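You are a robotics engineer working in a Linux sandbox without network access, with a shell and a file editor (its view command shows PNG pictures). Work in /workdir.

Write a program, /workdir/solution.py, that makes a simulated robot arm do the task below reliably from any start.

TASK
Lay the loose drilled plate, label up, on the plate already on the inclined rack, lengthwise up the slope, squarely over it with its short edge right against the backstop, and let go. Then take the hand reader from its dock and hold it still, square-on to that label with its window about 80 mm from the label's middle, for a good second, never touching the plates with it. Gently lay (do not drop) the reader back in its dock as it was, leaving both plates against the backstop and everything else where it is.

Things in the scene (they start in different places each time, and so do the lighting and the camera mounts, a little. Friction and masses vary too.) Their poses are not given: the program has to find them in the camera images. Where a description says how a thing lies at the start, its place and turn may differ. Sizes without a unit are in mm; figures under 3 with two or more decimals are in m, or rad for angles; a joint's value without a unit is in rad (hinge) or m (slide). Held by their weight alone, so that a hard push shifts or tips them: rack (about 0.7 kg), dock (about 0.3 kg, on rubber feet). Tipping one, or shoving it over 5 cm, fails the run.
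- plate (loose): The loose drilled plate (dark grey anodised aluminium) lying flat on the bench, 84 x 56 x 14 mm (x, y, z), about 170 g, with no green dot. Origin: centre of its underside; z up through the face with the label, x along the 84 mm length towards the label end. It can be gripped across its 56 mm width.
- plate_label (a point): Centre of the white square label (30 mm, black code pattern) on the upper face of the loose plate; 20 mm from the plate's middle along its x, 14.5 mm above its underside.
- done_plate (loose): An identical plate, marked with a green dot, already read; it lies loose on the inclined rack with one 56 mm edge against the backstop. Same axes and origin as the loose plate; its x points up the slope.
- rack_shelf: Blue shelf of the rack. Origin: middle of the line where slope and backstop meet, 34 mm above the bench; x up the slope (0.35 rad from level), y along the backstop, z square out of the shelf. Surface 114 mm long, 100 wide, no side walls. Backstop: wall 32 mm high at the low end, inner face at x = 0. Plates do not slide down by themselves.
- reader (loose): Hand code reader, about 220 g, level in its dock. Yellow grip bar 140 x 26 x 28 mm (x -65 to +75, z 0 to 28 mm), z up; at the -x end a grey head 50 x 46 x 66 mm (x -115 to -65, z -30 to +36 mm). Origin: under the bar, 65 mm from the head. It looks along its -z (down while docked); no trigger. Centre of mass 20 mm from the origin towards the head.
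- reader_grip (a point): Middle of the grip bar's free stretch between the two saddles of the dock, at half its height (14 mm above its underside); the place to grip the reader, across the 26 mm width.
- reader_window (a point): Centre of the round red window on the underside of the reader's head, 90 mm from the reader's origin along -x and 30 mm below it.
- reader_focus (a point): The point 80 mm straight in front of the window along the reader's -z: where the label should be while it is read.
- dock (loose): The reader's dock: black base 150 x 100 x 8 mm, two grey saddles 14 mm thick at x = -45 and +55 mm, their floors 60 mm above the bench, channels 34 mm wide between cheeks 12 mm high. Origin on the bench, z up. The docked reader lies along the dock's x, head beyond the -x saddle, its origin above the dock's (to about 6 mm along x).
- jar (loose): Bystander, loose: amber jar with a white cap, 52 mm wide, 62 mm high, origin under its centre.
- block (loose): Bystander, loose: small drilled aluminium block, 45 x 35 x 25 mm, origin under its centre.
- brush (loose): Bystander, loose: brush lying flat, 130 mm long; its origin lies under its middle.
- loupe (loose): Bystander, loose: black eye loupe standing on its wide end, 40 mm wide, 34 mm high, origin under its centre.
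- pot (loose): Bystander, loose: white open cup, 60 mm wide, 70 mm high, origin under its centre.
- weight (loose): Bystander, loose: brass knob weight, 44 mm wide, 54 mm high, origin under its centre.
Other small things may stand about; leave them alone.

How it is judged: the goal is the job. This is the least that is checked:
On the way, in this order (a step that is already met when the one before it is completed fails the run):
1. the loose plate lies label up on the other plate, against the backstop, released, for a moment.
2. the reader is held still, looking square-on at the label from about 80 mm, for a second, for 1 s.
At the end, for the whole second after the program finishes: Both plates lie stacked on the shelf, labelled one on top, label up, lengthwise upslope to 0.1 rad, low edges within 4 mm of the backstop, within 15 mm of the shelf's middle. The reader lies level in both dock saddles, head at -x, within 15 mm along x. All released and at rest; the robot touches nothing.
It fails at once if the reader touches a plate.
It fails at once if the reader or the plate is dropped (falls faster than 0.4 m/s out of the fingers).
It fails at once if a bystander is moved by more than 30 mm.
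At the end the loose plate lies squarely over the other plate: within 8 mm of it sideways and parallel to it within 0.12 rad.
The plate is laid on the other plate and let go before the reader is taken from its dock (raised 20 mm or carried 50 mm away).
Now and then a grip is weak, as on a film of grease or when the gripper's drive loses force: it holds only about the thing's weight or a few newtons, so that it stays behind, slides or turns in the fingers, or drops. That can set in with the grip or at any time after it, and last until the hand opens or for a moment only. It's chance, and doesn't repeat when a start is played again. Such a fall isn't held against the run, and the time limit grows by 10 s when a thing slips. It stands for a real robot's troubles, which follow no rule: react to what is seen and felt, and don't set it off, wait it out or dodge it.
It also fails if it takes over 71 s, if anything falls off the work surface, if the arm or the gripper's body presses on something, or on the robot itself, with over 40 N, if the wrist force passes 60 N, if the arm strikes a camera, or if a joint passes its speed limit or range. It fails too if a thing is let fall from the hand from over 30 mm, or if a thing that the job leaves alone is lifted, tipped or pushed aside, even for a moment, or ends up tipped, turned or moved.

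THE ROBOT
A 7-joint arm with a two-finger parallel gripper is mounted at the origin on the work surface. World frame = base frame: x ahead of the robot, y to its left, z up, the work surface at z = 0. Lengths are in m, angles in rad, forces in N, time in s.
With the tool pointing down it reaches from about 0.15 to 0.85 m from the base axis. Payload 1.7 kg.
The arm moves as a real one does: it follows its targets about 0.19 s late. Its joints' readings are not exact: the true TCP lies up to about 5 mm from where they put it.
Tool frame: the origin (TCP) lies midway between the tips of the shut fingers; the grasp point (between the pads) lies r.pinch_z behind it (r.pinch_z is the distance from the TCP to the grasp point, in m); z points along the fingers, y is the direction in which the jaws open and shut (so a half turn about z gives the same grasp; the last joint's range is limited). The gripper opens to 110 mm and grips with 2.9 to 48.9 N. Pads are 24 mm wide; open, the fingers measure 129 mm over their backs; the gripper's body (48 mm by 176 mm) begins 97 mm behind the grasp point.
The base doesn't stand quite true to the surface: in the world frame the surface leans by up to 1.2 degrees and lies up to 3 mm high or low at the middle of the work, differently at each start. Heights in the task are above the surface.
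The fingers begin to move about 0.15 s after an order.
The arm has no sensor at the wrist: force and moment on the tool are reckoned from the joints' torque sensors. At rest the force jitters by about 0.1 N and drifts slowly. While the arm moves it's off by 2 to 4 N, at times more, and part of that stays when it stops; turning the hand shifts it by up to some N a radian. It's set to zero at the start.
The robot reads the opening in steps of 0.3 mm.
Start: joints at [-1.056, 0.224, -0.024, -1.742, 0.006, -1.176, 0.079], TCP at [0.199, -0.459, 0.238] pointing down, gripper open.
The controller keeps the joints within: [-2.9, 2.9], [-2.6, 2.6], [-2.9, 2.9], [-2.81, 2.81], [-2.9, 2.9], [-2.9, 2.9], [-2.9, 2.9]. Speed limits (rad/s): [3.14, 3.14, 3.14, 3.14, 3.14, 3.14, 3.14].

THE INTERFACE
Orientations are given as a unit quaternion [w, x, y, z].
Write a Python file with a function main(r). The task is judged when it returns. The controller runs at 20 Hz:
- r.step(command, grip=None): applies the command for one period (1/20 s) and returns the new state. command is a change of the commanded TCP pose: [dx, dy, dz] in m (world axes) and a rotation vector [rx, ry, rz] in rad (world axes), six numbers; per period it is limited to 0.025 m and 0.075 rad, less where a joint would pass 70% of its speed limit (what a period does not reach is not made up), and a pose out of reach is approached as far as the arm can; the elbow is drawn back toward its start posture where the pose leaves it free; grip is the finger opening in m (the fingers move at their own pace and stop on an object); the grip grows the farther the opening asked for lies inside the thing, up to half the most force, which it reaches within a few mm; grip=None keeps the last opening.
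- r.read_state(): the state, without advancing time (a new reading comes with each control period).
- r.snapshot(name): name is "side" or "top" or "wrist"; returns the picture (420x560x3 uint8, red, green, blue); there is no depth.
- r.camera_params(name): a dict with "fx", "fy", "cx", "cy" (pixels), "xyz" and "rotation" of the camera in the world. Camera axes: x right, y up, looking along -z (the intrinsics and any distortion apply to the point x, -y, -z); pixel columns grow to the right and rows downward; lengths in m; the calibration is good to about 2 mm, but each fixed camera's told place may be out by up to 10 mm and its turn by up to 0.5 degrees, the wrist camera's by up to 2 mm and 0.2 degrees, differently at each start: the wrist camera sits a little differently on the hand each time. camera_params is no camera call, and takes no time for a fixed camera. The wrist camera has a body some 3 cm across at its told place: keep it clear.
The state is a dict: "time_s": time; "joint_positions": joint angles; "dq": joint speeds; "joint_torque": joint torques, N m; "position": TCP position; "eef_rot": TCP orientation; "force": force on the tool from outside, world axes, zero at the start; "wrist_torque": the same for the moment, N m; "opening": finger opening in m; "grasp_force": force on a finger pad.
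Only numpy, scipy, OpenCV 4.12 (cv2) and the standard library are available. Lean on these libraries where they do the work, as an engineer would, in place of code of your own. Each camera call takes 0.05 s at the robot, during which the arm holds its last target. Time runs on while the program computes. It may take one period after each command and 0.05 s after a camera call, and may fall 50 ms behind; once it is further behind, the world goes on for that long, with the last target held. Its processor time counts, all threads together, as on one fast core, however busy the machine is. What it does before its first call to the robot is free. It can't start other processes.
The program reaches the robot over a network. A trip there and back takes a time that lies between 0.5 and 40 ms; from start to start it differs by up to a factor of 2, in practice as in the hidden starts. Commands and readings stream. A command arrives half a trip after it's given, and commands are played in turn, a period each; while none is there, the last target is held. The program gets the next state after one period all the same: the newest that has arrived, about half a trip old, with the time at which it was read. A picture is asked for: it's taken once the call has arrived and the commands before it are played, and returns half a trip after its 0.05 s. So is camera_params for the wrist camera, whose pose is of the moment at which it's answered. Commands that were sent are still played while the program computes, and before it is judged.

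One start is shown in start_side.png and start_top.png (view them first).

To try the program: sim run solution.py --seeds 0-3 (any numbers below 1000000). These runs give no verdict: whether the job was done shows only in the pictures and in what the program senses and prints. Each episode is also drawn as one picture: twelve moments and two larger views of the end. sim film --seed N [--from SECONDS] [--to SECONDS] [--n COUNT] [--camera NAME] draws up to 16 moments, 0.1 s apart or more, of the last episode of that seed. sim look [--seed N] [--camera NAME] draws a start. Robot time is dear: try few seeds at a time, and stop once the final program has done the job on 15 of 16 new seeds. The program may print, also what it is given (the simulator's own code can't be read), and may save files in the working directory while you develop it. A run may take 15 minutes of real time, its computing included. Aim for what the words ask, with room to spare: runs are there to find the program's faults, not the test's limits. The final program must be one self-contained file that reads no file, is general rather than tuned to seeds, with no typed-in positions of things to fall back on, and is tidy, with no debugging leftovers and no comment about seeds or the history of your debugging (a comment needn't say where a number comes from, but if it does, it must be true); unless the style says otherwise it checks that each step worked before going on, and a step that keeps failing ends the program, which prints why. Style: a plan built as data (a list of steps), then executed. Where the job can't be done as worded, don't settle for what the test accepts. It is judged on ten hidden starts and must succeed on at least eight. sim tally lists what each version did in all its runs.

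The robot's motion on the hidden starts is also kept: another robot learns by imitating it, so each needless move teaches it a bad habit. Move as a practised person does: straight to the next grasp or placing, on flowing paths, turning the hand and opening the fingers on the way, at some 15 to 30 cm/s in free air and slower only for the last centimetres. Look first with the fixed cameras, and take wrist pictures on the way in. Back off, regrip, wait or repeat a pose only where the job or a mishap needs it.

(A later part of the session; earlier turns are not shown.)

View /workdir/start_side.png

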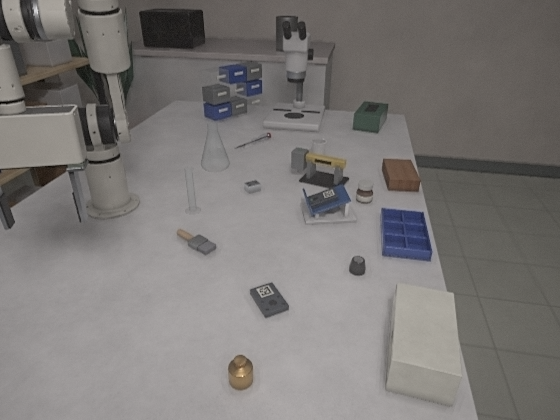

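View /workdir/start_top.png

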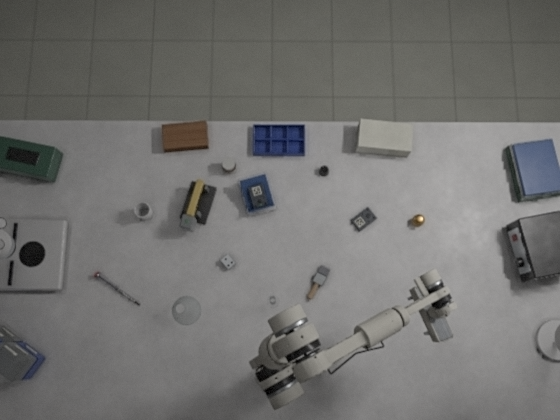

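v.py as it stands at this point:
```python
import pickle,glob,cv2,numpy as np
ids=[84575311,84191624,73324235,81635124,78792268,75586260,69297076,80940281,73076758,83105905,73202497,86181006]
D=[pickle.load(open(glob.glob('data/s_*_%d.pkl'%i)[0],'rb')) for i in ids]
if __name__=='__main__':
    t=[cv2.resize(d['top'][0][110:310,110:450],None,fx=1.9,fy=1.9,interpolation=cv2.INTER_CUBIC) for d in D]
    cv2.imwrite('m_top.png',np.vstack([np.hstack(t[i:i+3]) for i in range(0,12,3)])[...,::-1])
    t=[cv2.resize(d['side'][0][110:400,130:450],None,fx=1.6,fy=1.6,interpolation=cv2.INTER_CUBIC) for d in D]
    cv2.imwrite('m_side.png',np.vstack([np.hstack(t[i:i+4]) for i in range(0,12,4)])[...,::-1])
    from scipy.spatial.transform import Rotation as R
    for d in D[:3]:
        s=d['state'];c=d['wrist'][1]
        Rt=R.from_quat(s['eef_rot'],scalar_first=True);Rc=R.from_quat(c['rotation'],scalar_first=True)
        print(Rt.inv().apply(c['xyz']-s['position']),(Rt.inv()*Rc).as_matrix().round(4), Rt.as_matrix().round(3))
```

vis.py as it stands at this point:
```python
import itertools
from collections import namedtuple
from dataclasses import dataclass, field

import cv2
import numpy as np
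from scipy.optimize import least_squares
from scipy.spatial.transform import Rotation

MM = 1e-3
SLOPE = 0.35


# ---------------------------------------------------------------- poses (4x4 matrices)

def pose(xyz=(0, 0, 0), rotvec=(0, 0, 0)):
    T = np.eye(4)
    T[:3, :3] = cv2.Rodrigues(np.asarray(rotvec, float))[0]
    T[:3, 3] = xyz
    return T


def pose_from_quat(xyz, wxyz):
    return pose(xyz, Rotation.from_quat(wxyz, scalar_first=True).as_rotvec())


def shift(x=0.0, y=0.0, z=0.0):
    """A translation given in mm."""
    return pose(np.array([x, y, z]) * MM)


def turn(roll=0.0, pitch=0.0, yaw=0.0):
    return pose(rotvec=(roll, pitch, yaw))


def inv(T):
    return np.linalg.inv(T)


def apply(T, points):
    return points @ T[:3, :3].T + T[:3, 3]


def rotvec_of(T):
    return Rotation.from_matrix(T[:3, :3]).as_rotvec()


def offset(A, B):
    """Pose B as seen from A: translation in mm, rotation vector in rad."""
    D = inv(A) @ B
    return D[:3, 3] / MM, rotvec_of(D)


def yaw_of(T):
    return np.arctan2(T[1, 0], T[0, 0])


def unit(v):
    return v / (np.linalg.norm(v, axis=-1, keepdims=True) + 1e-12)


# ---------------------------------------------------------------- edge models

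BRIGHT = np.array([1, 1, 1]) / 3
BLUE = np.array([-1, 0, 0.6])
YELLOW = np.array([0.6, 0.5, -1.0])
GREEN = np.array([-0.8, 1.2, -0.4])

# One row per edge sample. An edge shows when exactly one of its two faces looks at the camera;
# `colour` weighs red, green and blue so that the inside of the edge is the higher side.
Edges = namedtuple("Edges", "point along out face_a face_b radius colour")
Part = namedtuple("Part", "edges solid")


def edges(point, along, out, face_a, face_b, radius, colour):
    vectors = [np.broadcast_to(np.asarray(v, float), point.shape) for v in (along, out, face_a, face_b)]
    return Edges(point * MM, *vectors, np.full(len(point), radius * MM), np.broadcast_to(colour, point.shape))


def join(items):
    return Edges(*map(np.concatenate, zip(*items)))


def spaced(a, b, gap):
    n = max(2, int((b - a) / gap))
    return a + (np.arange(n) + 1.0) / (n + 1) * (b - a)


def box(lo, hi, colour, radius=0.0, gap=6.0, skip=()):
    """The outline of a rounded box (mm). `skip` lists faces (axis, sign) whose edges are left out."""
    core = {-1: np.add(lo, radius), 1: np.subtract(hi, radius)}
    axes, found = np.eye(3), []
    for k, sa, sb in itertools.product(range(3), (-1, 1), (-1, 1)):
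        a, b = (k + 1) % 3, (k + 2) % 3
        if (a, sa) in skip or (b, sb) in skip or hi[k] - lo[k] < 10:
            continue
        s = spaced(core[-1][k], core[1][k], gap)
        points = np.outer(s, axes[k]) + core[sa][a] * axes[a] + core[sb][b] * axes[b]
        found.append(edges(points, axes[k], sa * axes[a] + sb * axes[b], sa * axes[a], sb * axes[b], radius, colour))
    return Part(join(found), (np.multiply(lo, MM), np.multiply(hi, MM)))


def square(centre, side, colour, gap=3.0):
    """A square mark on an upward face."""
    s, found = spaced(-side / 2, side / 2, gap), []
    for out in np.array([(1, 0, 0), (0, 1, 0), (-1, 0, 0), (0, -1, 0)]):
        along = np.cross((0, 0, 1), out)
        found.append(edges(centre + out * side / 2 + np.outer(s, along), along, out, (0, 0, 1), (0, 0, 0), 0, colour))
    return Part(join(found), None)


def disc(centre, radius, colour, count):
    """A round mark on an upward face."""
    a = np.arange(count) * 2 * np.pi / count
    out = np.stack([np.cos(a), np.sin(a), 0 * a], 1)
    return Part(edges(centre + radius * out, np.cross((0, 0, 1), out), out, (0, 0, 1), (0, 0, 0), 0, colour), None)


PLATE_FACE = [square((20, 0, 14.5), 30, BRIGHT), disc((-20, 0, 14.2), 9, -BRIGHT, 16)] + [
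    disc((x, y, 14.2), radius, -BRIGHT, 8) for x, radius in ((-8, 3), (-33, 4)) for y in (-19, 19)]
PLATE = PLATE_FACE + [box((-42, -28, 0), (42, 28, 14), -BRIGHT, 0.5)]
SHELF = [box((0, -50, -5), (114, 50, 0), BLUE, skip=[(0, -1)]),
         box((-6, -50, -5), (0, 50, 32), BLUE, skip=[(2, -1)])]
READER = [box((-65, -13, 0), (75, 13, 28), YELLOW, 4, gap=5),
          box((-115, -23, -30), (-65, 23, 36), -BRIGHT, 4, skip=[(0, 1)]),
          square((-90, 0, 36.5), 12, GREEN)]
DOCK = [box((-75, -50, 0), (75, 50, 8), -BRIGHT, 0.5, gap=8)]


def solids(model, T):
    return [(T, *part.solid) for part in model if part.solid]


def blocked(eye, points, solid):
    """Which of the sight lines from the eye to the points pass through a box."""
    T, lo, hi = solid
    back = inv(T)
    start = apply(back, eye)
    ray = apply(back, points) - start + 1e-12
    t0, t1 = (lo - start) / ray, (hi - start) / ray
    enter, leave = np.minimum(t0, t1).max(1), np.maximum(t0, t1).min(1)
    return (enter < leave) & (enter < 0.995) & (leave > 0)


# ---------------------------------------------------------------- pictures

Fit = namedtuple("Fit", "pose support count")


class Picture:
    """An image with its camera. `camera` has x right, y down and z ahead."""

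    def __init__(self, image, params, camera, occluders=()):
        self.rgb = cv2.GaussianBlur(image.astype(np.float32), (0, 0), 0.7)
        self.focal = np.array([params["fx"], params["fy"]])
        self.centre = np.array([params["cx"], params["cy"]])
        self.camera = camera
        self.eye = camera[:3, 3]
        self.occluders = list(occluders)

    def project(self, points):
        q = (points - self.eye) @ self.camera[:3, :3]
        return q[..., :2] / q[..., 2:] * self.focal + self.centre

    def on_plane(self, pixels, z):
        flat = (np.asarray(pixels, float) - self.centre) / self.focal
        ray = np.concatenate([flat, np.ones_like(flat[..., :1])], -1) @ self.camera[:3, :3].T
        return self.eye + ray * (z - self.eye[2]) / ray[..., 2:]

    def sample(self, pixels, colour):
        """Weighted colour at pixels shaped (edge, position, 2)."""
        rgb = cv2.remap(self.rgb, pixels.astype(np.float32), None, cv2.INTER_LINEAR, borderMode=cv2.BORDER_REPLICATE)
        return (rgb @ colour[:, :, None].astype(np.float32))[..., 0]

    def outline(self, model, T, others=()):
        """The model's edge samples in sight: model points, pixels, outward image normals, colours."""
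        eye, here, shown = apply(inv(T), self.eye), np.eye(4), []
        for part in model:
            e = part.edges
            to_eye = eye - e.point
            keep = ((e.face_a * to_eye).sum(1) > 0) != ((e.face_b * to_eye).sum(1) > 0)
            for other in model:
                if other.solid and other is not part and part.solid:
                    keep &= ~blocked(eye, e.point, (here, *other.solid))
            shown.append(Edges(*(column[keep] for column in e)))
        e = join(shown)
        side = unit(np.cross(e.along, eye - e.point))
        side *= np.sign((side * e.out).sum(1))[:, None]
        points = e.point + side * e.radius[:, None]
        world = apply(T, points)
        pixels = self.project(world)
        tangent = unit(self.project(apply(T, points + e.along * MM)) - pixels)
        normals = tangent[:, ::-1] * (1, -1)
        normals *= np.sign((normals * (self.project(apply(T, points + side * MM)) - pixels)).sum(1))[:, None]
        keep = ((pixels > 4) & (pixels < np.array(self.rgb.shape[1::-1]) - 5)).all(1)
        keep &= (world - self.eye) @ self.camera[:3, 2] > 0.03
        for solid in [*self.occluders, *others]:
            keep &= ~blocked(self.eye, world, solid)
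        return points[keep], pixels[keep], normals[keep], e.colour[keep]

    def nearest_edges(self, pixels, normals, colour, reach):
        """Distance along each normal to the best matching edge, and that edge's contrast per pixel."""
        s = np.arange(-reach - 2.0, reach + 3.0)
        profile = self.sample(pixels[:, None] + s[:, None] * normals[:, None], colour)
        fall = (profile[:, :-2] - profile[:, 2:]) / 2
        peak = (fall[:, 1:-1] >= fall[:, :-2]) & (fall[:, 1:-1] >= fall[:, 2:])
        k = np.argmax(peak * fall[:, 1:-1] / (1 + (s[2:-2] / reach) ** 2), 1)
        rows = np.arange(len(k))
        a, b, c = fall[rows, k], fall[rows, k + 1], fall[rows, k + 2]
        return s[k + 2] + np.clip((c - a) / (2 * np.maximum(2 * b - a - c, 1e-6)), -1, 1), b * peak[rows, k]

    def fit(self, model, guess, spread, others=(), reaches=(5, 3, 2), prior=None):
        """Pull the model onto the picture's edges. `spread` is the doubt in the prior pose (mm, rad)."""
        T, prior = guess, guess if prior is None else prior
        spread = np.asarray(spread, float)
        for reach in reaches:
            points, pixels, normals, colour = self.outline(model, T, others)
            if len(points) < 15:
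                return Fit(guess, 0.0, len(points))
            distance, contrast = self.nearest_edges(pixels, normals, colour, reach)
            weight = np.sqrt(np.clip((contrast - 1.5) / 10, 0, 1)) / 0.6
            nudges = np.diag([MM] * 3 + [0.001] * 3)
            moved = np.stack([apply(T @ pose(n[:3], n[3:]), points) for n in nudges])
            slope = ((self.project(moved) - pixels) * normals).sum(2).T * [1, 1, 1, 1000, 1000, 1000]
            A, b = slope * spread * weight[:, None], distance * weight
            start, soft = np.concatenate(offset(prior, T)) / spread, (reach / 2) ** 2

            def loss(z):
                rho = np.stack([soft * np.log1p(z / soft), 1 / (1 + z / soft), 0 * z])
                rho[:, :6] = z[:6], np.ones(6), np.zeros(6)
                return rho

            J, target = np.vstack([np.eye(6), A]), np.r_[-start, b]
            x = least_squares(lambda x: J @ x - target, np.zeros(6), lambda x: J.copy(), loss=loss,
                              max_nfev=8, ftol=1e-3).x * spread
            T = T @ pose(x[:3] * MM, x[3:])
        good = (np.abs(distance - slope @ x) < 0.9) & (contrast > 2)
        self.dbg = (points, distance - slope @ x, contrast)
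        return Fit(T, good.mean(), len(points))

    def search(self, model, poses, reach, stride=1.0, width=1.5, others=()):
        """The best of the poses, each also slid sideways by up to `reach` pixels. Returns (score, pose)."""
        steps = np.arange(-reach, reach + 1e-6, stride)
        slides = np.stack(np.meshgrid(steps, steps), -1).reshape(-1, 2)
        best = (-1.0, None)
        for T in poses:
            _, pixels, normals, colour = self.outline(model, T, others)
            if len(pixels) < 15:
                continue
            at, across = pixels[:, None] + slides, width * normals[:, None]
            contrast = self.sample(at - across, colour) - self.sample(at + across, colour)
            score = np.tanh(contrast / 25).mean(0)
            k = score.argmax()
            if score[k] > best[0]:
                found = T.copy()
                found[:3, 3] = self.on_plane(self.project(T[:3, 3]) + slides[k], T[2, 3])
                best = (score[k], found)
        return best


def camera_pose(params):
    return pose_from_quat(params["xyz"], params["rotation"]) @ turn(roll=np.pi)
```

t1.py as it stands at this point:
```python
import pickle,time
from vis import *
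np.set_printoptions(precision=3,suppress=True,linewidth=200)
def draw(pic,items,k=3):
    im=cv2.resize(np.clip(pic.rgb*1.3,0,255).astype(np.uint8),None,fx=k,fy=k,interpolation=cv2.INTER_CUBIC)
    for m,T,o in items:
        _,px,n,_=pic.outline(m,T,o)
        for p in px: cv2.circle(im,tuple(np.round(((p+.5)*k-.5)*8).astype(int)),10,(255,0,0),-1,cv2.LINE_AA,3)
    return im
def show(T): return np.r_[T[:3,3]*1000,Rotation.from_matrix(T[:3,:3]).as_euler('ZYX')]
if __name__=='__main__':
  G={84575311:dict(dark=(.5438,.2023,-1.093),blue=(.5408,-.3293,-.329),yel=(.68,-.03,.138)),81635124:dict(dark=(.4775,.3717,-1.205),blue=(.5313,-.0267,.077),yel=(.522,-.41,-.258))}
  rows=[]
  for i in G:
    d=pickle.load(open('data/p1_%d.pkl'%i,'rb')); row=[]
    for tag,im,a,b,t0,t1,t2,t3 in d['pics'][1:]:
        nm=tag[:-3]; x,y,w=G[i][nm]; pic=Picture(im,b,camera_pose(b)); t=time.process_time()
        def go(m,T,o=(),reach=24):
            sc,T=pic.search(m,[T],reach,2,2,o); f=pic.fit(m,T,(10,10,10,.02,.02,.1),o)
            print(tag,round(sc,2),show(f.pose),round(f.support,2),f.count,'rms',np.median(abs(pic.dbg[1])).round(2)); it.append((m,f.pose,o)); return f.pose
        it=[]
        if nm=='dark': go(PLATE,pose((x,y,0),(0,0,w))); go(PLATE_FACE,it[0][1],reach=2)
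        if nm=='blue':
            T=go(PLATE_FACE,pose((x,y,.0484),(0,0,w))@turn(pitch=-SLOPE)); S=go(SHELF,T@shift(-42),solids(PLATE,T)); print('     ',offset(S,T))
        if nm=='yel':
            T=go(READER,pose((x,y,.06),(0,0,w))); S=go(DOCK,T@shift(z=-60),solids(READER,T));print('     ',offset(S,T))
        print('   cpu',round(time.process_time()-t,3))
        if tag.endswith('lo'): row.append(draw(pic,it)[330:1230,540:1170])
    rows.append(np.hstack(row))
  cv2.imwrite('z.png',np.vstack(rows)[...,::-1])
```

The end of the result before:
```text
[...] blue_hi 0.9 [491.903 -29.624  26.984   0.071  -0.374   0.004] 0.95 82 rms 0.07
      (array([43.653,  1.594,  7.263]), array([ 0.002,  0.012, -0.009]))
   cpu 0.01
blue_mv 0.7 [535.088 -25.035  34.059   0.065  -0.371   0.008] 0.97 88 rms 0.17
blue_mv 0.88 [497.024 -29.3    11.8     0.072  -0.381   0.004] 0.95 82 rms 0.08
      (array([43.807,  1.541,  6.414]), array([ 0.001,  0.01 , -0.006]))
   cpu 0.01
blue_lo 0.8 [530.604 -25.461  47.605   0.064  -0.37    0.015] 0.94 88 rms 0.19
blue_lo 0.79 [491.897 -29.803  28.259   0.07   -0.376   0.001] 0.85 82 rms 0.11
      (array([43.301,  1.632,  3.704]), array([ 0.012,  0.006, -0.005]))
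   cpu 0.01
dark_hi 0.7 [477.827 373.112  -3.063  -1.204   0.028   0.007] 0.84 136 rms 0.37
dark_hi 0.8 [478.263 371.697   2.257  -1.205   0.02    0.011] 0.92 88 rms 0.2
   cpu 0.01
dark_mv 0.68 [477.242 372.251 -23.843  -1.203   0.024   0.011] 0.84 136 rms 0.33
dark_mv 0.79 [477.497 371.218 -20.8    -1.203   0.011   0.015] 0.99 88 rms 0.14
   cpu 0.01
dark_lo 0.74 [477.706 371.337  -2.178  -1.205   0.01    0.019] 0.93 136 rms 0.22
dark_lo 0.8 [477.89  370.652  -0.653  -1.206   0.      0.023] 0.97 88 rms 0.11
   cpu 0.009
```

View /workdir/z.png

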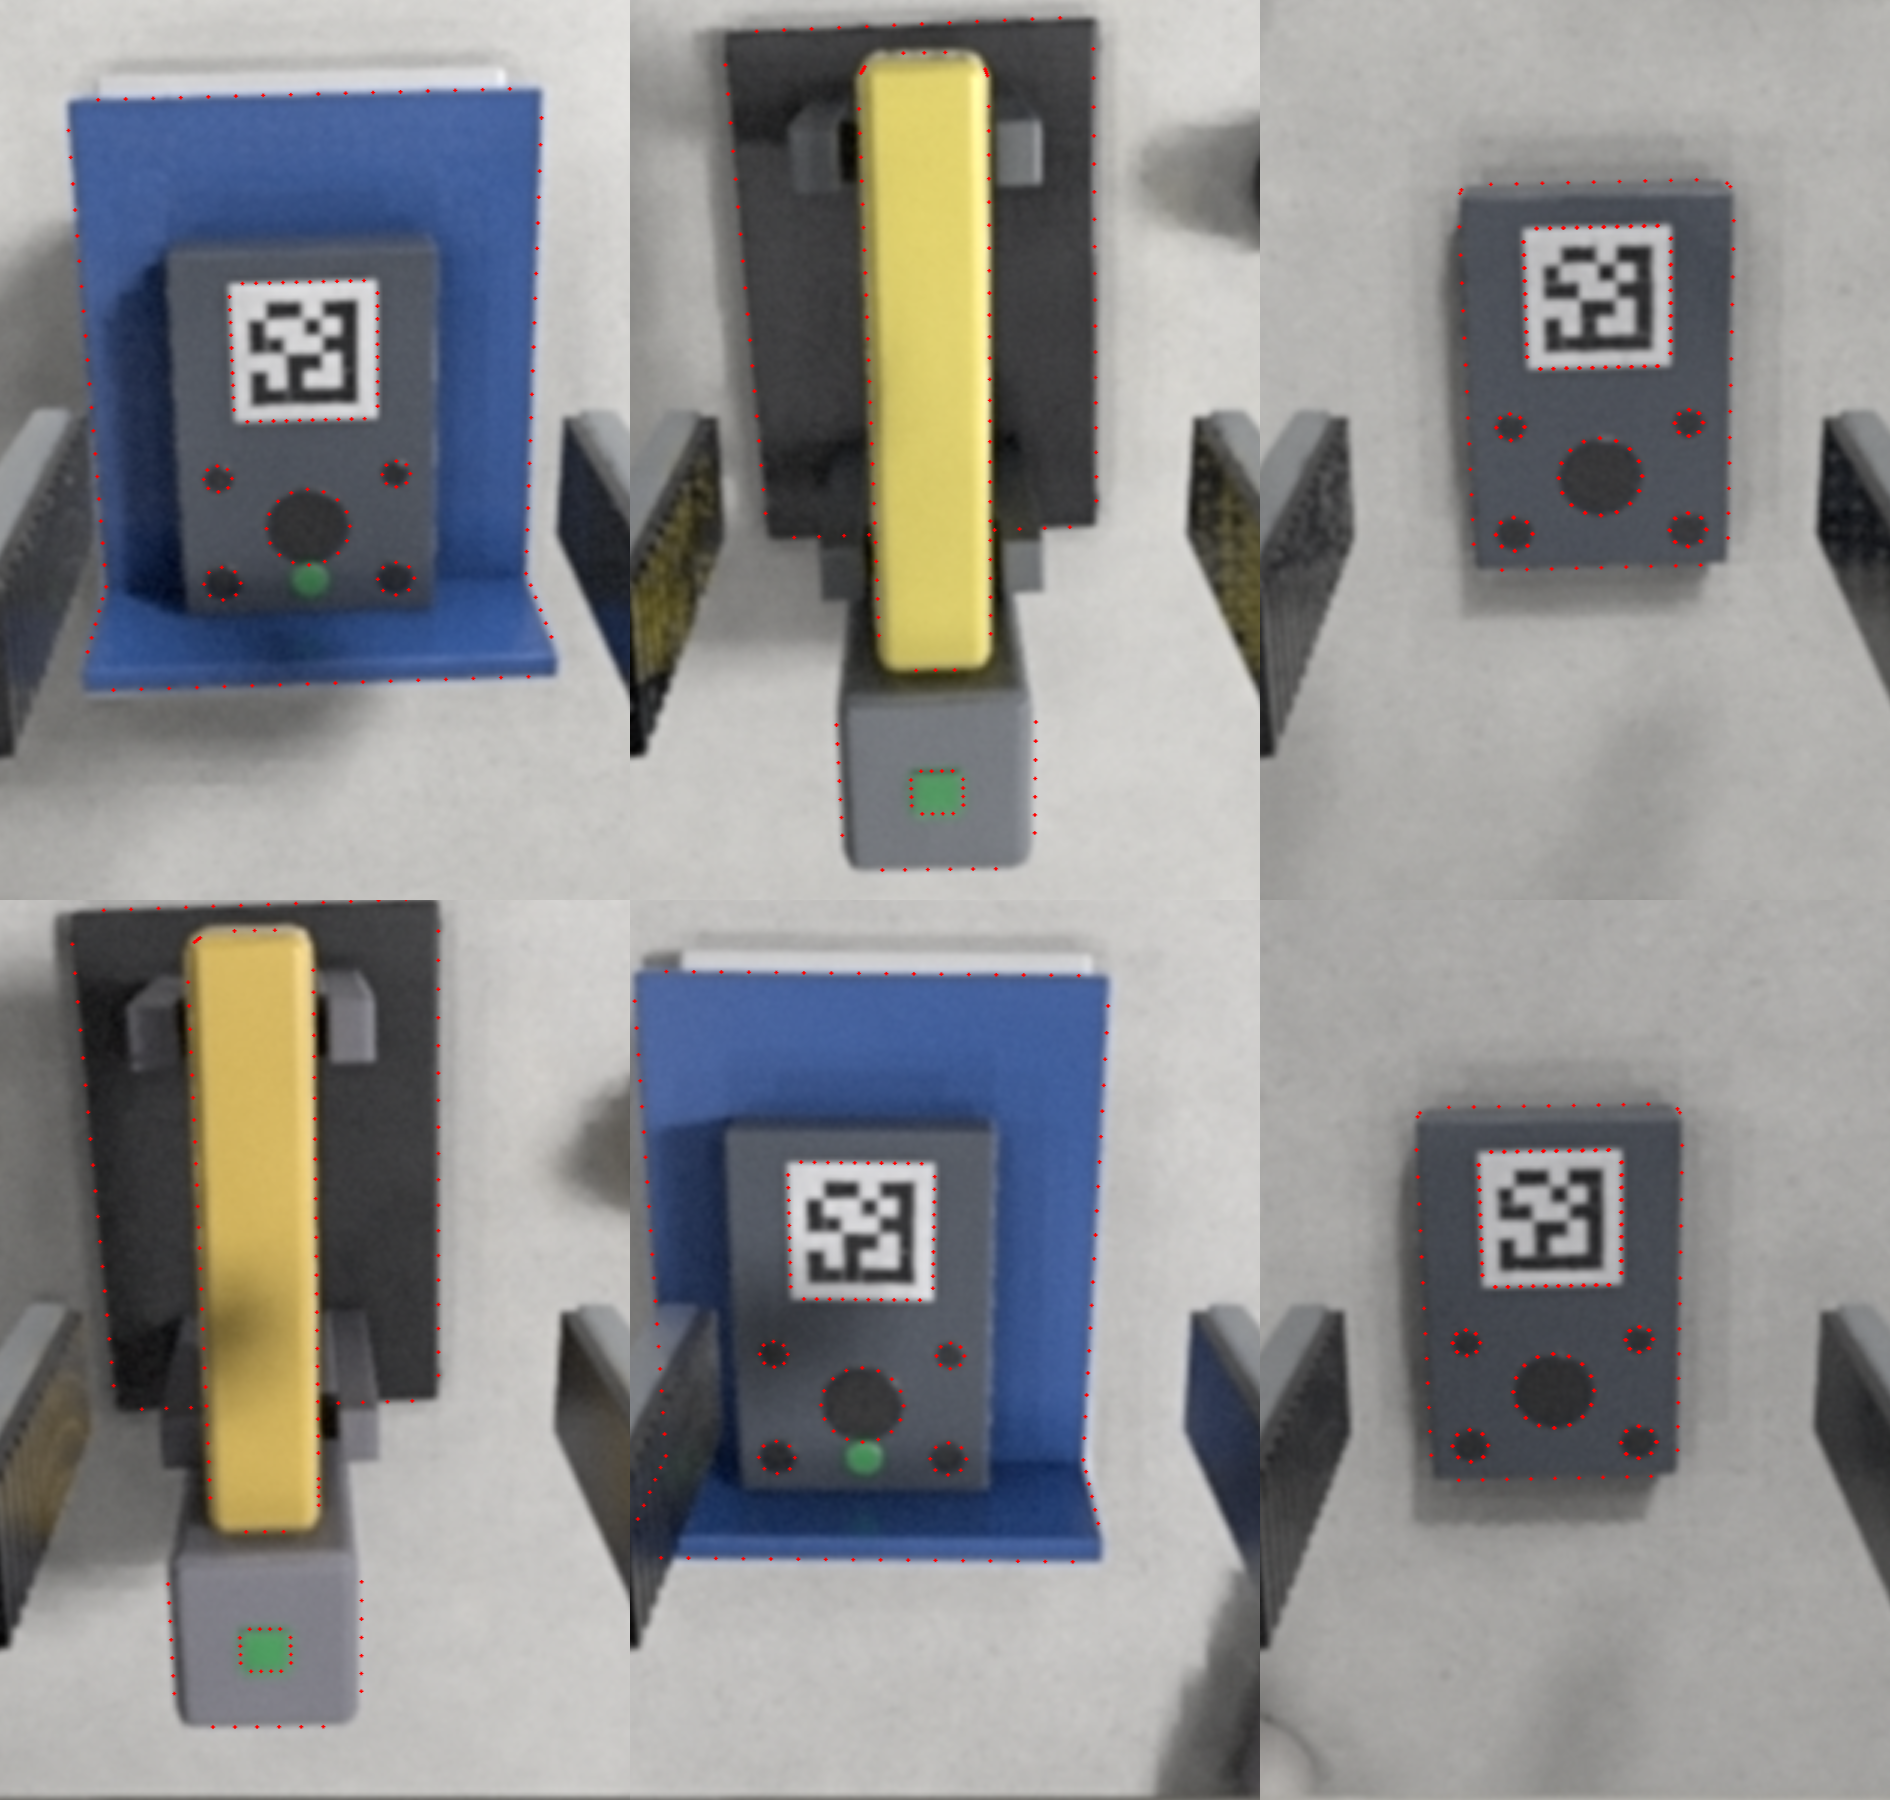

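```bash
cd /workdir; python3 - <<'E'
s=open('vis.py').read()
s=s.replace("""        self.rgb = cv2.GaussianBlur(image.astype(np.float32), (0, 0), 0.7)
""","""        self.rgb = cv2.GaussianBlur(image.astype(np.float32), (0, 0), 0.7)
        self.light = cv2.GaussianBlur(cv2.LUT(image, TO_LIGHT), (0, 0), 0.7)
""")
s=s.replace('''Fit = namedtuple("Fit", "pose support count")
''','''Fit = namedtuple("Fit", "pose support count")
import os
TO_LIGHT = (np.linspace(0, 1, 256) ** float(os.environ.get('G',2.2))).astype(np.float32)


def sample(image, pixels):
    return cv2.remap(image, pixels.astype(np.float32), None, cv2.INTER_LINEAR, borderMode=cv2.BORDER_REPLICATE)


def weigh(rgb, colour):
    return (rgb @ colour[:, :, None].astype(np.float32))[..., 0]
''')
a=s.index('    def sample(self'); b=s.index('    def outline')
s=s[:a]+s[b:]
s=s.replace("""        profile = self.sample(pixels[:, None] + s[:, None] * normals[:, None], colour)
""","""        light = sample(self.light, pixels[:, None] + s[:, None] * normals[:, None])
        profile = weigh(light, colour) * 120 / np.sqrt(light.mean((1, 2)) + 1e-3)[:, None]
""")
s=s.replace("self.sample(at - across, colour) - self.sample(at + across, colour)","weigh(sample(self.rgb, at - across) - sample(self.rgb, at + across), colour)")
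open('vis.py','w').write(s)
s=open('t1.py').read()
s=s.replace("pic=Picture(im,b,camera_pose(b)); t=","""pic=Picture(im,b,camera_pose(b))
        if tag.endswith('mv'):
            from scipy.interpolate import CubicSpline
            S={round(s['time_s'],4):s for s in [l[2] for l in d['log']]+[t1,t2,t3] if abs(s['time_s']-t2['time_s'])<.3}
            ts=sorted(S); cs=CubicSpline(ts,[S[t]['position'] for t in ts])
            pic.camera[:3,3]+=cs(t2['time_s']-.05)-t3['position']; print('   v',cs(t2['time_s']-.05,1),t2['time_s']-t1['time_s'])
        t=""").replace("        print('   cpu'","        #")
open('t1.py','w').write(s)
E
OMP_NUM_THREADS=1 python3 t1.py; G=1.6 python3 t1.py | grep dark
```

```text
blue_hi 0.81 [ 540.531 -328.938   50.06    -0.329   -0.345    0.005] 0.95 88 rms 0.1
blue_hi 0.88 [ 503.322 -318.227   31.782   -0.327   -0.349    0.003] 0.95 82 rms 0.18
      (array([42.596,  1.803,  3.947]), array([ 0.001,  0.004, -0.003]))
   v [ 0.06  -0.022 -0.18 ] 0.07500000000000018
blue_mv 0.83 [ 540.617 -329.04    49.351   -0.33    -0.346    0.009] 0.97 88 rms 0.13
blue_mv 0.9 [ 503.09  -318.263   32.089   -0.325   -0.355   -0.002] 0.9 82 rms 0.13
      (array([42.572,  1.784,  2.619]), array([ 0.01 ,  0.009, -0.004]))
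blue_lo 0.85 [ 540.674 -329.242   48.288   -0.332   -0.342    0.015] 0.95 88 rms 0.11
blue_lo 0.86 [ 502.9   -318.536   31.351   -0.324   -0.357    0.003] 1.0 82 rms 0.09
      (array([42.662,  1.894,  2.18 ]), array([ 0.01 ,  0.014, -0.008]))
yel_hi 0.92 [673.092 -30.007  53.435   0.147   0.027   0.014] 0.62 102 rms 0.6
yel_hi 0.82 [679.045 -25.981  -0.343   0.178   0.022   0.015] 0.93 56 rms 0.09
      (array([-7.766, -2.127, 53.655]), array([ 0.   ,  0.004, -0.031]))
   v [-0.001  0.    -0.154] 0.08329999999999949
yel_mv 0.92 [672.369 -30.298  51.939   0.149   0.028   0.01 ] 0.57 102 rms 0.54
yel_mv 0.78 [678.825 -26.103  -2.258   0.183   0.03    0.008] 0.93 56 rms 0.2
      (array([-8.737, -2.547, 53.979]), array([ 0.003, -0.002, -0.033]))
yel_lo 0.9 [672.343 -30.593  54.138   0.151   0.031  -0.   ] 0.68 102 rms 0.48
yel_lo 0.7 [678.553 -26.37   -1.636   0.183   0.028   0.001] 0.88 56 rms 0.2
      (array([-8.413, -2.959, 55.566]), array([-0.001,  0.003, -0.032]))
dark_hi 0.73 [544.456 202.961   2.662  -1.095   0.04    0.002] 0.87 136 rms 0.17
dark_hi 0.81 [544.881 202.261   6.054  -1.096   0.04    0.004] 0.99 88 rms 0.08
   v [ 0.002 -0.001 -0.26 ] 0.08329999999999949
dark_mv 0.7 [544.244 202.765   2.357  -1.095   0.036   0.002] 0.8 136 rms 0.15
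dark_mv 0.8 [544.562 202.335   4.427  -1.095   0.037   0.004] 0.92 88 rms 0.07
dark_lo 0.71 [544.183 201.854   3.789  -1.095   0.021   0.011] 0.91 136 rms 0.11
dark_lo 0.82 [544.117 201.936   3.853  -1.096   0.029   0.013] 0.95 88 rms 0.09
yel_hi 0.89 [ 524.316 -405.472   47.458   -0.246    0.005   -0.003] 0.65 102 rms 0.42
yel_hi 0.83 [ 530.434 -406.252   -6.503   -0.223   -0.005    0.006] 0.93 55 rms 0.05
      (array([-5.875, -0.283, 53.992]), array([-0.008,  0.01 , -0.023]))
   v [-0.001  0.001 -0.153] 0.08330000000000037
yel_mv 0.85 [ 522.681 -405.26    44.031   -0.255    0.033    0.01 ] 0.58 102 rms 0.73
yel_mv 0.74 [ 530.196 -406.144   -7.076   -0.223    0.001    0.015] 0.93 55 rms 0.1
      (array([-7.562, -0.059, 51.108]), array([-0.004,  0.032, -0.032]))
yel_lo 0.82 [ 512.839 -402.736   34.632   -0.249    0.018    0.002] 0.81 102 rms 0.26
yel_lo 0.52 [ 530.022 -406.237   -7.06    -0.223   -0.007    0.009] 0.93 55 rms 0.08
      (array([-17.237,   0.006,  41.817]), array([-0.008,  0.024, -0.026]))
blue_hi 0.8 [529.825 -25.26   47.19    0.062  -0.354   0.009] 0.92 88 rms 0.12
blue_hi 0.92 [491.058 -29.902  31.712   0.07   -0.36    0.006] 1.0 82 rms 0.08
      (array([41.948,  1.931,  0.754]), array([ 0.   ,  0.006, -0.007]))
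   v [ 0.066  0.005 -0.181] 0.09159999999999968
blue_mv 0.8 [530.057 -25.386  46.4     0.065  -0.357   0.008] 0.99 88 rms 0.09
blue_mv 0.91 [491.483 -30.     30.718   0.07   -0.37    0.009] 0.96 82 rms 0.1
      (array([41.847,  1.917,  0.577]), array([-0.003,  0.013, -0.004]))
blue_lo 0.8 [530.409 -25.403  45.903   0.065  -0.357   0.012] 0.97 88 rms 0.11
blue_lo 0.82 [491.846 -30.089  30.018   0.07   -0.374   0.003] 0.84 82 rms 0.12
      (array([41.918,  1.985,  0.629]), array([ 0.008,  0.016, -0.005]))
dark_hi 0.7 [477.821 372.903  -2.572  -1.203   0.03    0.008] 0.87 136 rms 0.21
dark_hi 0.8 [478.037 372.323  -0.469  -1.205   0.028   0.012] 0.98 88 rms 0.12
   v [-0.002  0.004 -0.257] 0.08329999999999949
dark_mv 0.73 [477.509 372.491  -2.782  -1.202   0.028   0.01 ] 0.82 136 rms 0.15
dark_mv 0.79 [477.647 372.089  -1.579  -1.203   0.026   0.014] 0.99 88 rms 0.08
dark_lo 0.74 [477.607 371.41   -2.443  -1.205   0.012   0.017] 0.92 136 rms 0.11
dark_lo 0.8 [477.592 371.448  -2.378  -1.205   0.016   0.021] 0.97 88 rms 0.06
dark_hi 0.73 [544.438 203.073   2.275  -1.095   0.039   0.003] 0.87 136 rms 0.24
dark_hi 0.8 [545.041 202.021   7.116  -1.096   0.035   0.005] 0.99 88 rms 0.12
dark_mv 0.7 [544.286 202.774   2.354  -1.094   0.034   0.003] 0.8 136 rms 0.21
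dark_mv 0.8 [544.752 202.042   5.441  -1.094   0.029   0.006] 0.92 88 rms 0.09
dark_lo 0.71 [544.267 201.801   3.997  -1.096   0.019   0.013] 0.91 136 rms 0.14
dark_lo 0.82 [544.305 201.632   4.583  -1.095   0.021   0.014] 0.95 88 rms 0.08
dark_hi 0.7 [477.823 373.011  -2.849  -1.204   0.03    0.008] 0.83 136 rms 0.26
dark_hi 0.8 [478.149 372.059   0.664  -1.205   0.024   0.012] 0.97 88 rms 0.15
dark_mv 0.73 [477.557 372.491  -2.632  -1.202   0.028   0.011] 0.82 136 rms 0.23
dark_mv 0.79 [477.781 371.748  -0.422  -1.203   0.019   0.015] 0.99 88 rms 0.09
dark_lo 0.74 [477.67  371.356  -2.268  -1.205   0.01    0.019] 0.93 136 rms 0.16
dark_lo 0.8 [477.753 371.064  -1.553  -1.206   0.008   0.023] 0.97 88 rms 0.07
```

```bash
cd /workdir; python3 - <<'E'
s=open('vis.py').read()
s=s.replace('''import os
TO_LIGHT = (np.linspace(0, 1, 256) ** float(os.environ.get('G',2.2))).astype(np.float32)''','''TO_LIGHT = (np.linspace(0, 1, 256) ** 2.2).astype(np.float32)''')
s=s.replace("return points[keep], pixels[keep], normals[keep], e.colour[keep]","return Outline(points[keep], pixels[keep], normals[keep], e.colour[keep], e.radius[keep] > 2 * MM)")
s=s.replace('Fit = namedtuple("Fit", "pose support count")','Outline = namedtuple("Outline", "points pixels normals colour rounded")\nFit = namedtuple("Fit", "pose support count")')
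s=s.replace("def nearest_edges(self, pixels, normals, colour, reach):","def nearest_edges(self, outline, reach):")
s=s.replace("""        light = sample(self.light, pixels[:, None] + s[:, None] * normals[:, None])
        profile = weigh(light, colour) * 120 / np.sqrt(light.mean((1, 2)) + 1e-3)[:, None]
""","""        line = outline.pixels[:, None] + s[:, None] * outline.normals[:, None]
        # The lens blurs linear light, so a sharp edge is located there; a rounded rim darkens
        # towards its outline, which the image's own tone curve makes up for.
        light = sample(self.light, line)
        light *= 120 / np.sqrt(light.mean((1, 2), keepdims=True) + 1e-3)
        profile = weigh(np.where(outline.rounded[:, None, None], sample(self.rgb, line), light), outline.colour)
""")
s=s.replace("            points, pixels, normals, colour = self.outline(model, T, others)\n","            outline = self.outline(model, T, others)\n            points, pixels, normals = outline[:3]\n")
s=s.replace("self.nearest_edges(pixels, normals, colour, reach)","self.nearest_edges(outline, reach)")
s=s.replace("_, pixels, normals, colour = self.outline","_, pixels, normals, colour, _ = self.outline")
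s=s.replace('''def solids(model, T):''','''RACK = SHELF + [square((62, 0, 14.5), 30, BRIGHT, gap=4)]


def solids(model, T):''')
s+='''

# ---------------------------------------------------------------- finding things without a guess

REACH = (0.15, 0.85)


def spots(picture, response, z, apart, count):
    """World points at height z under the strongest local maxima within the arm's reach."""
    peaks = (response >= cv2.dilate(response, np.ones((apart, apart)))) & (response > 0)
    rows, cols = np.nonzero(peaks)
    order = np.argsort(-response[rows, cols])
    points = picture.on_plane(np.stack([cols, rows], 1)[order], z)
    radius = np.hypot(points[:, 0], points[:, 1])
    return points[(radius > REACH[0]) & (radius < REACH[1])][:count]


def find(picture, model, response, mark, postures, count, allowed=lambda point: True):
    """Try the model at every turn, with its point `mark` (mm) on the peaks of `response`.

    Postures are the ways it may lie: poses above the world's origin. Returns (score, pose).
    """
    scale, best = picture.scale(), (-1.0, None)
    for posture in postures:
        at = apply(posture, np.multiply(mark, MM))
        for point in filter(allowed, spots(picture, response, at[2], int(50 * scale) | 1, count)):
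            poses = [pose(point, (0, 0, yaw)) @ pose(-at) @ posture for yaw in np.arange(24) * np.pi / 12]
            score, T = picture.search(model, poses, 14 * scale, 3.5 * scale, 5 * scale)
            best = max(best, (score, T), key=lambda found: found[0])
    if best[1] is None:
        return best
    poses = [pose(best[1][:3, 3], (0, 0, yaw)) @ pose(-best[1][:3, 3]) @ best[1] for yaw in np.linspace(-0.15, 0.15, 9)]
    return picture.search(model, poses, 9 * scale, 1.5 * scale, max(1.2, 2 * scale))


def tint(picture, colour, size):
    """How much of a colour there is over patches of `size` mm, whatever the light's own colour."""
    balanced = picture.rgb / np.median(picture.rgb[::8, ::8], (0, 1))
    strength = balanced @ np.float32(colour - colour.mean()) / (balanced.sum(2) + 0.3)
    return cv2.blur(strength, (int(size * picture.scale()) | 1,) * 2)


def find_rack(picture):
    return find(picture, RACK, tint(picture, BLUE, 100), (55, 0, 0), [shift(z=34) @ turn(pitch=-SLOPE)], 4)


def find_reader(picture):
    return find(picture, READER, tint(picture, YELLOW, 25), (5, 0, 28), [shift(z=60)], 3)


def find_plate(picture, allowed):
    """The label is a light patch that a dark rim surrounds."""
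    scale = picture.scale()
    grey = cv2.blur(picture.rgb.mean(2), (int(20 * scale) | 1,) * 2)
    rim = cv2.morphologyEx(grey, cv2.MORPH_OPEN, np.ones((int(45 * scale) | 1,) * 2))
    response = (cv2.blur(grey - rim, (3, 3))) * (rim < 0.8 * np.median(grey[::8, ::8]))
    return find(picture, PLATE, response, (20, 0, 14.5), [np.eye(4)], 12, allowed)
'''
s=s.replace('''    def outline(self''','''    def scale(self):
        """Pixels per mm on the bench below the camera."""
        return self.focal[0] * MM / self.eye[2]

    def outline(self''')
open('vis.py','w').write(s)
E
sed -i 's/_,px,n,_=pic.outline(m,T,o)/px=pic.outline(m,T,o).pixels/' t1.py
cat > t2.py <<'E'
from t1 import *
from v import D
ims=[]
for d in D:
    pic=Picture(*d['top'],camera_pose(d['top'][1])); t=time.process_time()
    a=find_rack(pic); b=find_reader(pic); t1=time.process_time()
    c=find_plate(pic,lambda p:np.linalg.norm(p-(a[1]@shift(55))[:3,3])>.08)
    print([ (round(float(k[0]),2),show(k[1])[[0,1,3]]) for k in (a,b,c)],round(t1-t,2),round(time.process_time()-t1,2))
    ims.append(draw(pic,[(RACK,a[1],()),(READER,b[1],()),(PLATE,c[1],())],2)[260:560,260:860])
cv2.imwrite('z.png',np.vstack([np.hstack(ims[i:i+3]) for i in range(0,12,3)])[...,::-1])
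E
OMP_NUM_THREADS=1 python3 t2.py
```

View /workdir/z.png

```text
[(0.79, array([ 502.53 , -318.143,   -0.337])), (0.5, array([705.871, -30.755,   0.299])), (0.67, array([552.426, 198.273,  -1.122]))] 0.1 0.16
[(0.81, array([579.859,  -8.473,   0.299])), (0.6, array([ 441.512, -283.635,   -0.075])), (0.78, array([487.187, 429.978,  -1.758]))] 0.1 0.16
[(0.73, array([506.832, 332.232,  -0.299])), (0.53, array([618.913,  82.478,  -0.337])), (0.74, array([ 640.779, -312.244,    2.505]))] 0.1 0.14
[(0.84, array([488.527, -40.84 ,   0.   ])), (0.63, array([ 520.879, -420.45 ,   -0.299])), (0.68, array([477.909, 357.443,  -1.234]))] 0.11 0.16
[(0.73, array([538.743, 315.246,  -0.299])), (0.44, array([569.683, -57.208,  -0.037])), (0.73, array([ 604.468, -219.651,   -1.346]))] 0.11 0.15
[(0.79, array([ 508.736, -209.092,   -0.149])), (0.6, array([618.021, 260.573,  -0.374])), (0.72, array([630.323, -35.687,   2.356]))] 0.1 0.16
[(0.62, array([ 438.25 , -388.821,   -0.075])), (0.53, array([558.239, 291.377,  -0.187])), (0.65, array([534.301, -55.749,   2.543]))] 0.1 0.15
[(0.76, array([ 572.671, -270.792,   -0.187])), (0.54, array([590.704, -57.198,   0.187])), (0.69, array([560.716, 289.838,  -2.543]))] 0.1 0.16
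[(0.77, array([491.636, 236.328,   0.187])), (0.63, array([ 566.766, -410.957,   -0.075])), (0.67, array([624.135,  34.87 ,  -1.908]))] 0.1 0.16
[(0.81, array([ 445.231, -270.162,    0.187])), (0.53, array([580.334, 111.436,   0.262])), (0.72, array([605.867, 366.028,   1.16 ]))] 0.1 0.16
[(0.69, array([ 510.795, -232.725,   -0.224])), (0.58, array([561.579, -81.195,   0.187])), (0.57, array([605.279, 339.065,   0.337]))] 0.11 0.16
[(0.8, array([417.474, 271.41 ,  -0.337])), (0.66, array([ 525.198, -405.619,   -0.262])), (0.73, array([407.147, 117.795,   0.785]))] 0.11 0.16
```

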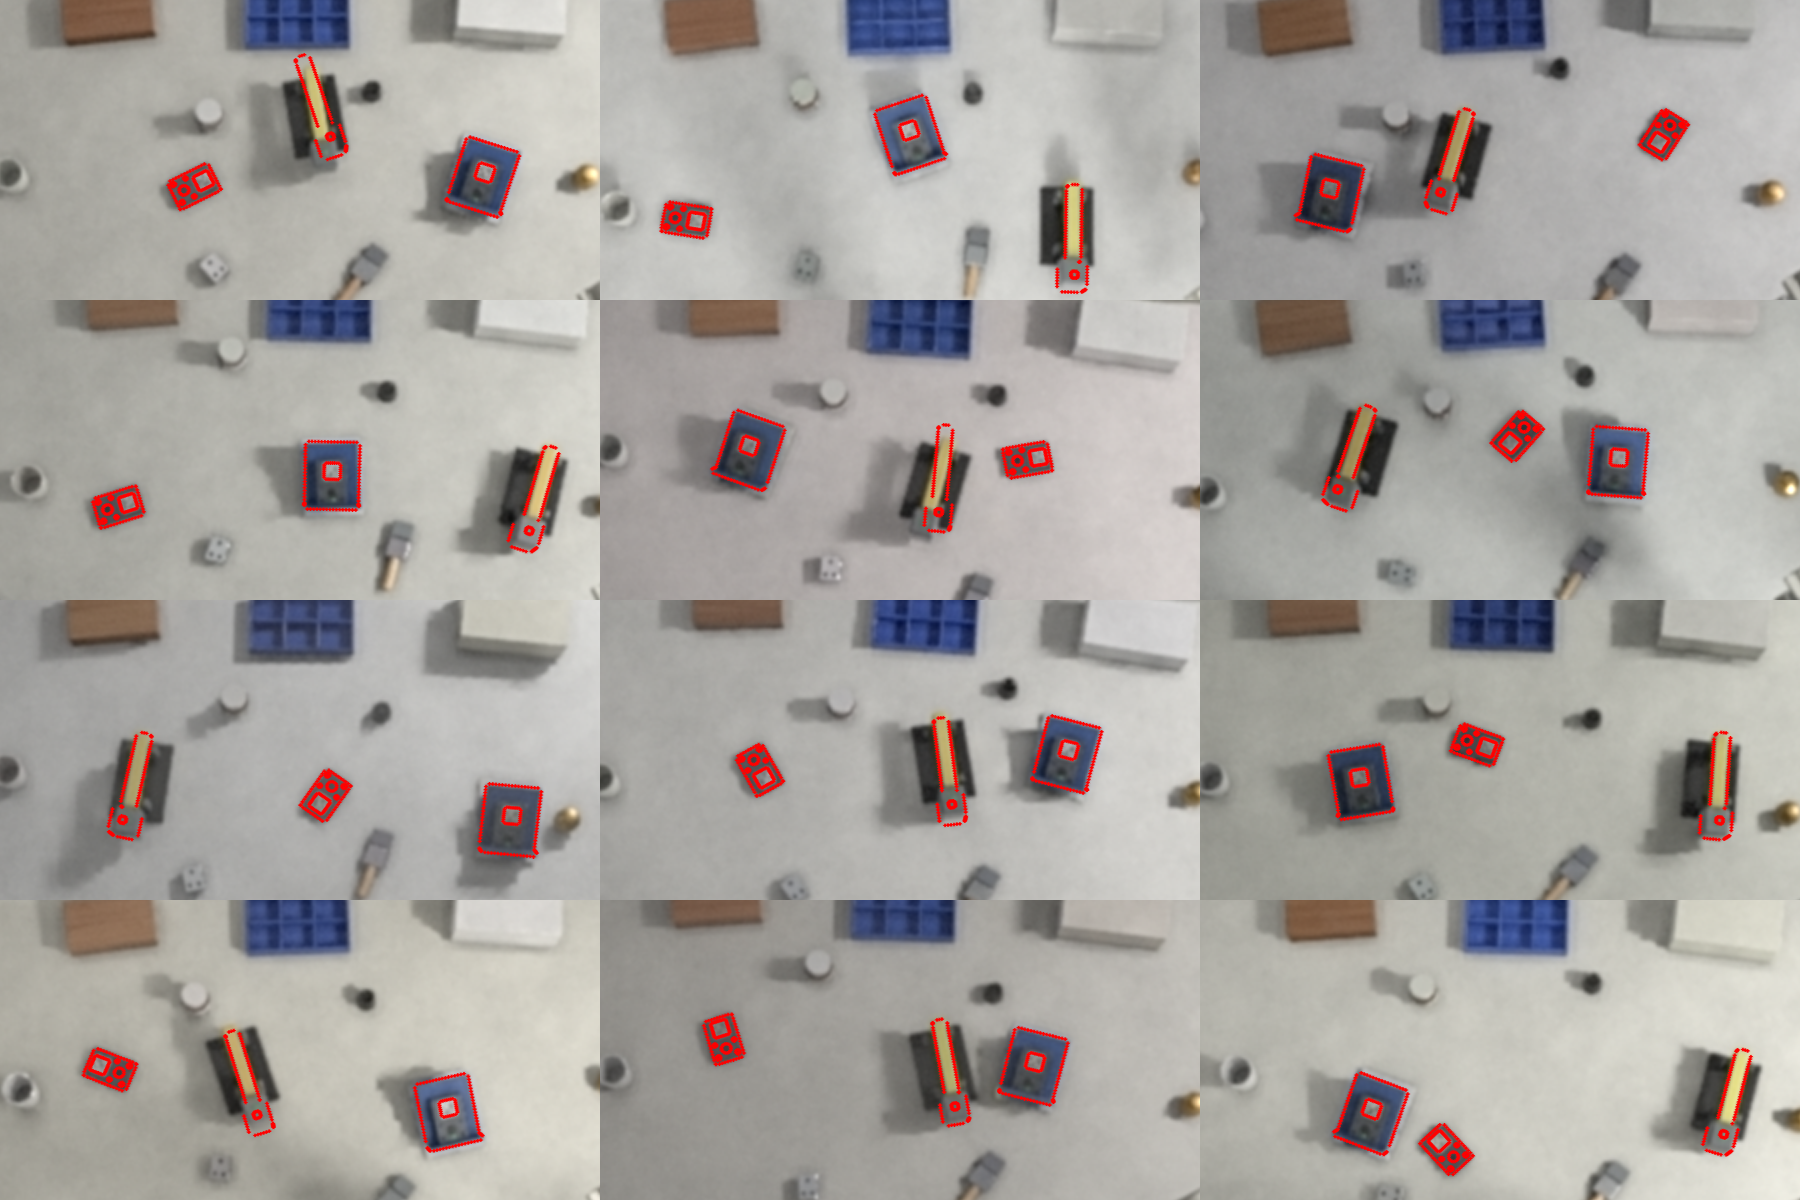

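```bash
cd /workdir; python3 - <<'E'
s=open('vis.py').read()
a=s.index('def spots'); b=s.index('def find(')
s=s[:a]+'''def spots(picture, response, z, apart):
    """World points at height z under the middles of the response's humps, strongest first."""
    rows, cols = np.nonzero((response >= cv2.dilate(response, np.ones((apart, apart)))) & (response > 0))
    taken = np.zeros(response.shape, bool)
    for k in np.argsort(-response[rows, cols]):
        row, col = rows[k], cols[k]
        if taken[row, col] or not REACH[0] < np.hypot(*picture.on_plane((col, row), z)[:2]) < REACH[1]:
            continue
        labels = cv2.connectedComponents(np.uint8(response > response[row, col] / 2))[1]
        hump = labels == labels[row, col]
        taken |= hump
        yield picture.on_plane(np.argwhere(hump).mean(0)[::-1], z)


'''+s[b:]
s=s.replace("for point in filter(allowed, spots(picture, response, at[2], int(50 * scale) | 1, count)):","for point in itertools.islice(filter(allowed, spots(picture, response, at[2], int(50 * scale) | 1)), count):")
s=s.replace("[np.eye(4)], 12, allowed","[np.eye(4)], 6, allowed")
s=s.replace("score, T = picture.search(model, poses, 14 * scale, 3.5 * scale, 5 * scale)\n","score, T = picture.search(model, poses, 14 * scale, 3.5 * scale, 5 * scale); print('     ',point[:2],round(score,2))\n")
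open('vis.py','w').write(s)
E
OMP_NUM_THREADS=1 python3 t2.py | awk '/^ /{printf "%s ",$NF; next}{print "\n"$0}'; sed -i "s/; print('     ',point.*//" vis.py
```

```text
0.77 0.18 0.12 0.1 0.16 0.54 0.2 0.42 0.33 0.3 0.39 0.18 0.32 
[(0.79, array([ 503.102, -318.738,   -0.337])), (0.63, array([678.696, -34.05 ,   0.112])), (0.42, array([ 256.571, -585.723,    1.01 ]))] 0.12 0.11
0.32 0.82 0.17 0.1 0.69 0.11 0.31 0.45 0.37 0.75 0.31 0.25 0.24 
[(0.81, array([579.76 ,  -8.287,   0.299])), (0.69, array([ 450.884, -284.194,   -0.075])), (0.78, array([487.109, 430.471,  -1.758]))] 0.12 0.1
0.74 0.21 0.11 0.13 0.13 0.53 0.21 0.42 0.3 0.29 0.68 0.31 0.37 
[(0.73, array([506.318, 331.483,  -0.299])), (0.53, array([618.07 ,  82.87 ,  -0.337])), (0.74, array([ 641.39 , -311.824,    2.505]))] 0.12 0.1
0.86 0.13 0.21 0.13 0.22 0.64 0.23 0.44 0.32 0.37 0.67 0.24 0.22 
[(0.84, array([488.342, -41.828,   0.   ])), (0.63, array([ 520.13 , -419.966,   -0.299])), (0.68, array([478.934, 357.324,  -1.234]))] 0.12 0.11
0.34 0.75 0.29 0.04 0.13 0.58 0.25 0.47 0.33 0.39 0.23 0.22 0.33 
[(0.73, array([537.47 , 316.476,  -0.299])), (0.56, array([547.361, -49.538,  -0.262])), (0.48, array([ 233.842, -591.431,    0.972]))] 0.12 0.11
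0.75 0.17 0.09 0.13 0.57 0.12 0.2 0.38 0.3 0.37 0.72 0.32 0.31 
[(0.79, array([ 509.02 , -208.809,   -0.149])), (0.6, array([618.637, 259.251,  -0.374])), (0.72, array([631.597, -35.889,   2.319]))] 0.12 0.1
0.59 0.19 0.1 0.18 0.49 0.2 0.2 0.37 0.29 0.31 0.63 0.31 0.24 
[(0.62, array([ 438.274, -388.731,   -0.075])), (0.53, array([558.829, 290.361,  -0.187])), (0.65, array([534.485, -56.66 ,   2.505]))] 0.12 0.1
0.76 0.24 0.1 0.13 0.13 0.58 0.28 0.44 0.35 0.34 0.66 0.24 0.33 
[(0.77, array([ 571.767, -270.464,   -0.187])), (0.63, array([599.144, -56.89 ,   0.187])), (0.69, array([560.328, 289.903,  -2.543]))] 0.12 0.11
0.77 0.18 0.12 0.11 0.21 0.61 0.21 0.44 0.38 0.4 0.31 0.31 0.67 
[(0.77, array([491.633, 236.21 ,   0.187])), (0.63, array([ 565.841, -410.857,   -0.075])), (0.67, array([623.848,  34.845,  -1.908]))] 0.12 0.1
0.81 0.29 0.15 0.1 0.12 0.61 0.19 0.43 0.31 0.31 0.36 0.68 0.24 
[(0.81, array([ 445.266, -269.977,    0.187])), (0.59, array([589.53 , 113.937,   0.262])), (0.72, array([607.139, 366.652,   1.16 ]))] 0.12 0.1
0.72 0.09 0.08 0.09 0.11 0.54 0.21 0.43 0.3 0.26 0.36 0.24 0.23 
[(0.69, array([ 510.891, -233.632,   -0.224])), (0.57, array([560.752, -82.196,   0.187])), (0.44, array([ 229.36 , -581.613,    0.972]))] 0.11 0.1
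0.31 0.78 0.16 0.32 0.23 0.71 0.27 0.44 0.34 0.73 0.41 0.25 0.27 
[(0.8, array([416.598, 271.468,  -0.337])), (0.68, array([ 522.227, -404.516,   -0.262])), (0.73, array([407.512, 117.971,   0.785]))] 0.11 0.1
```

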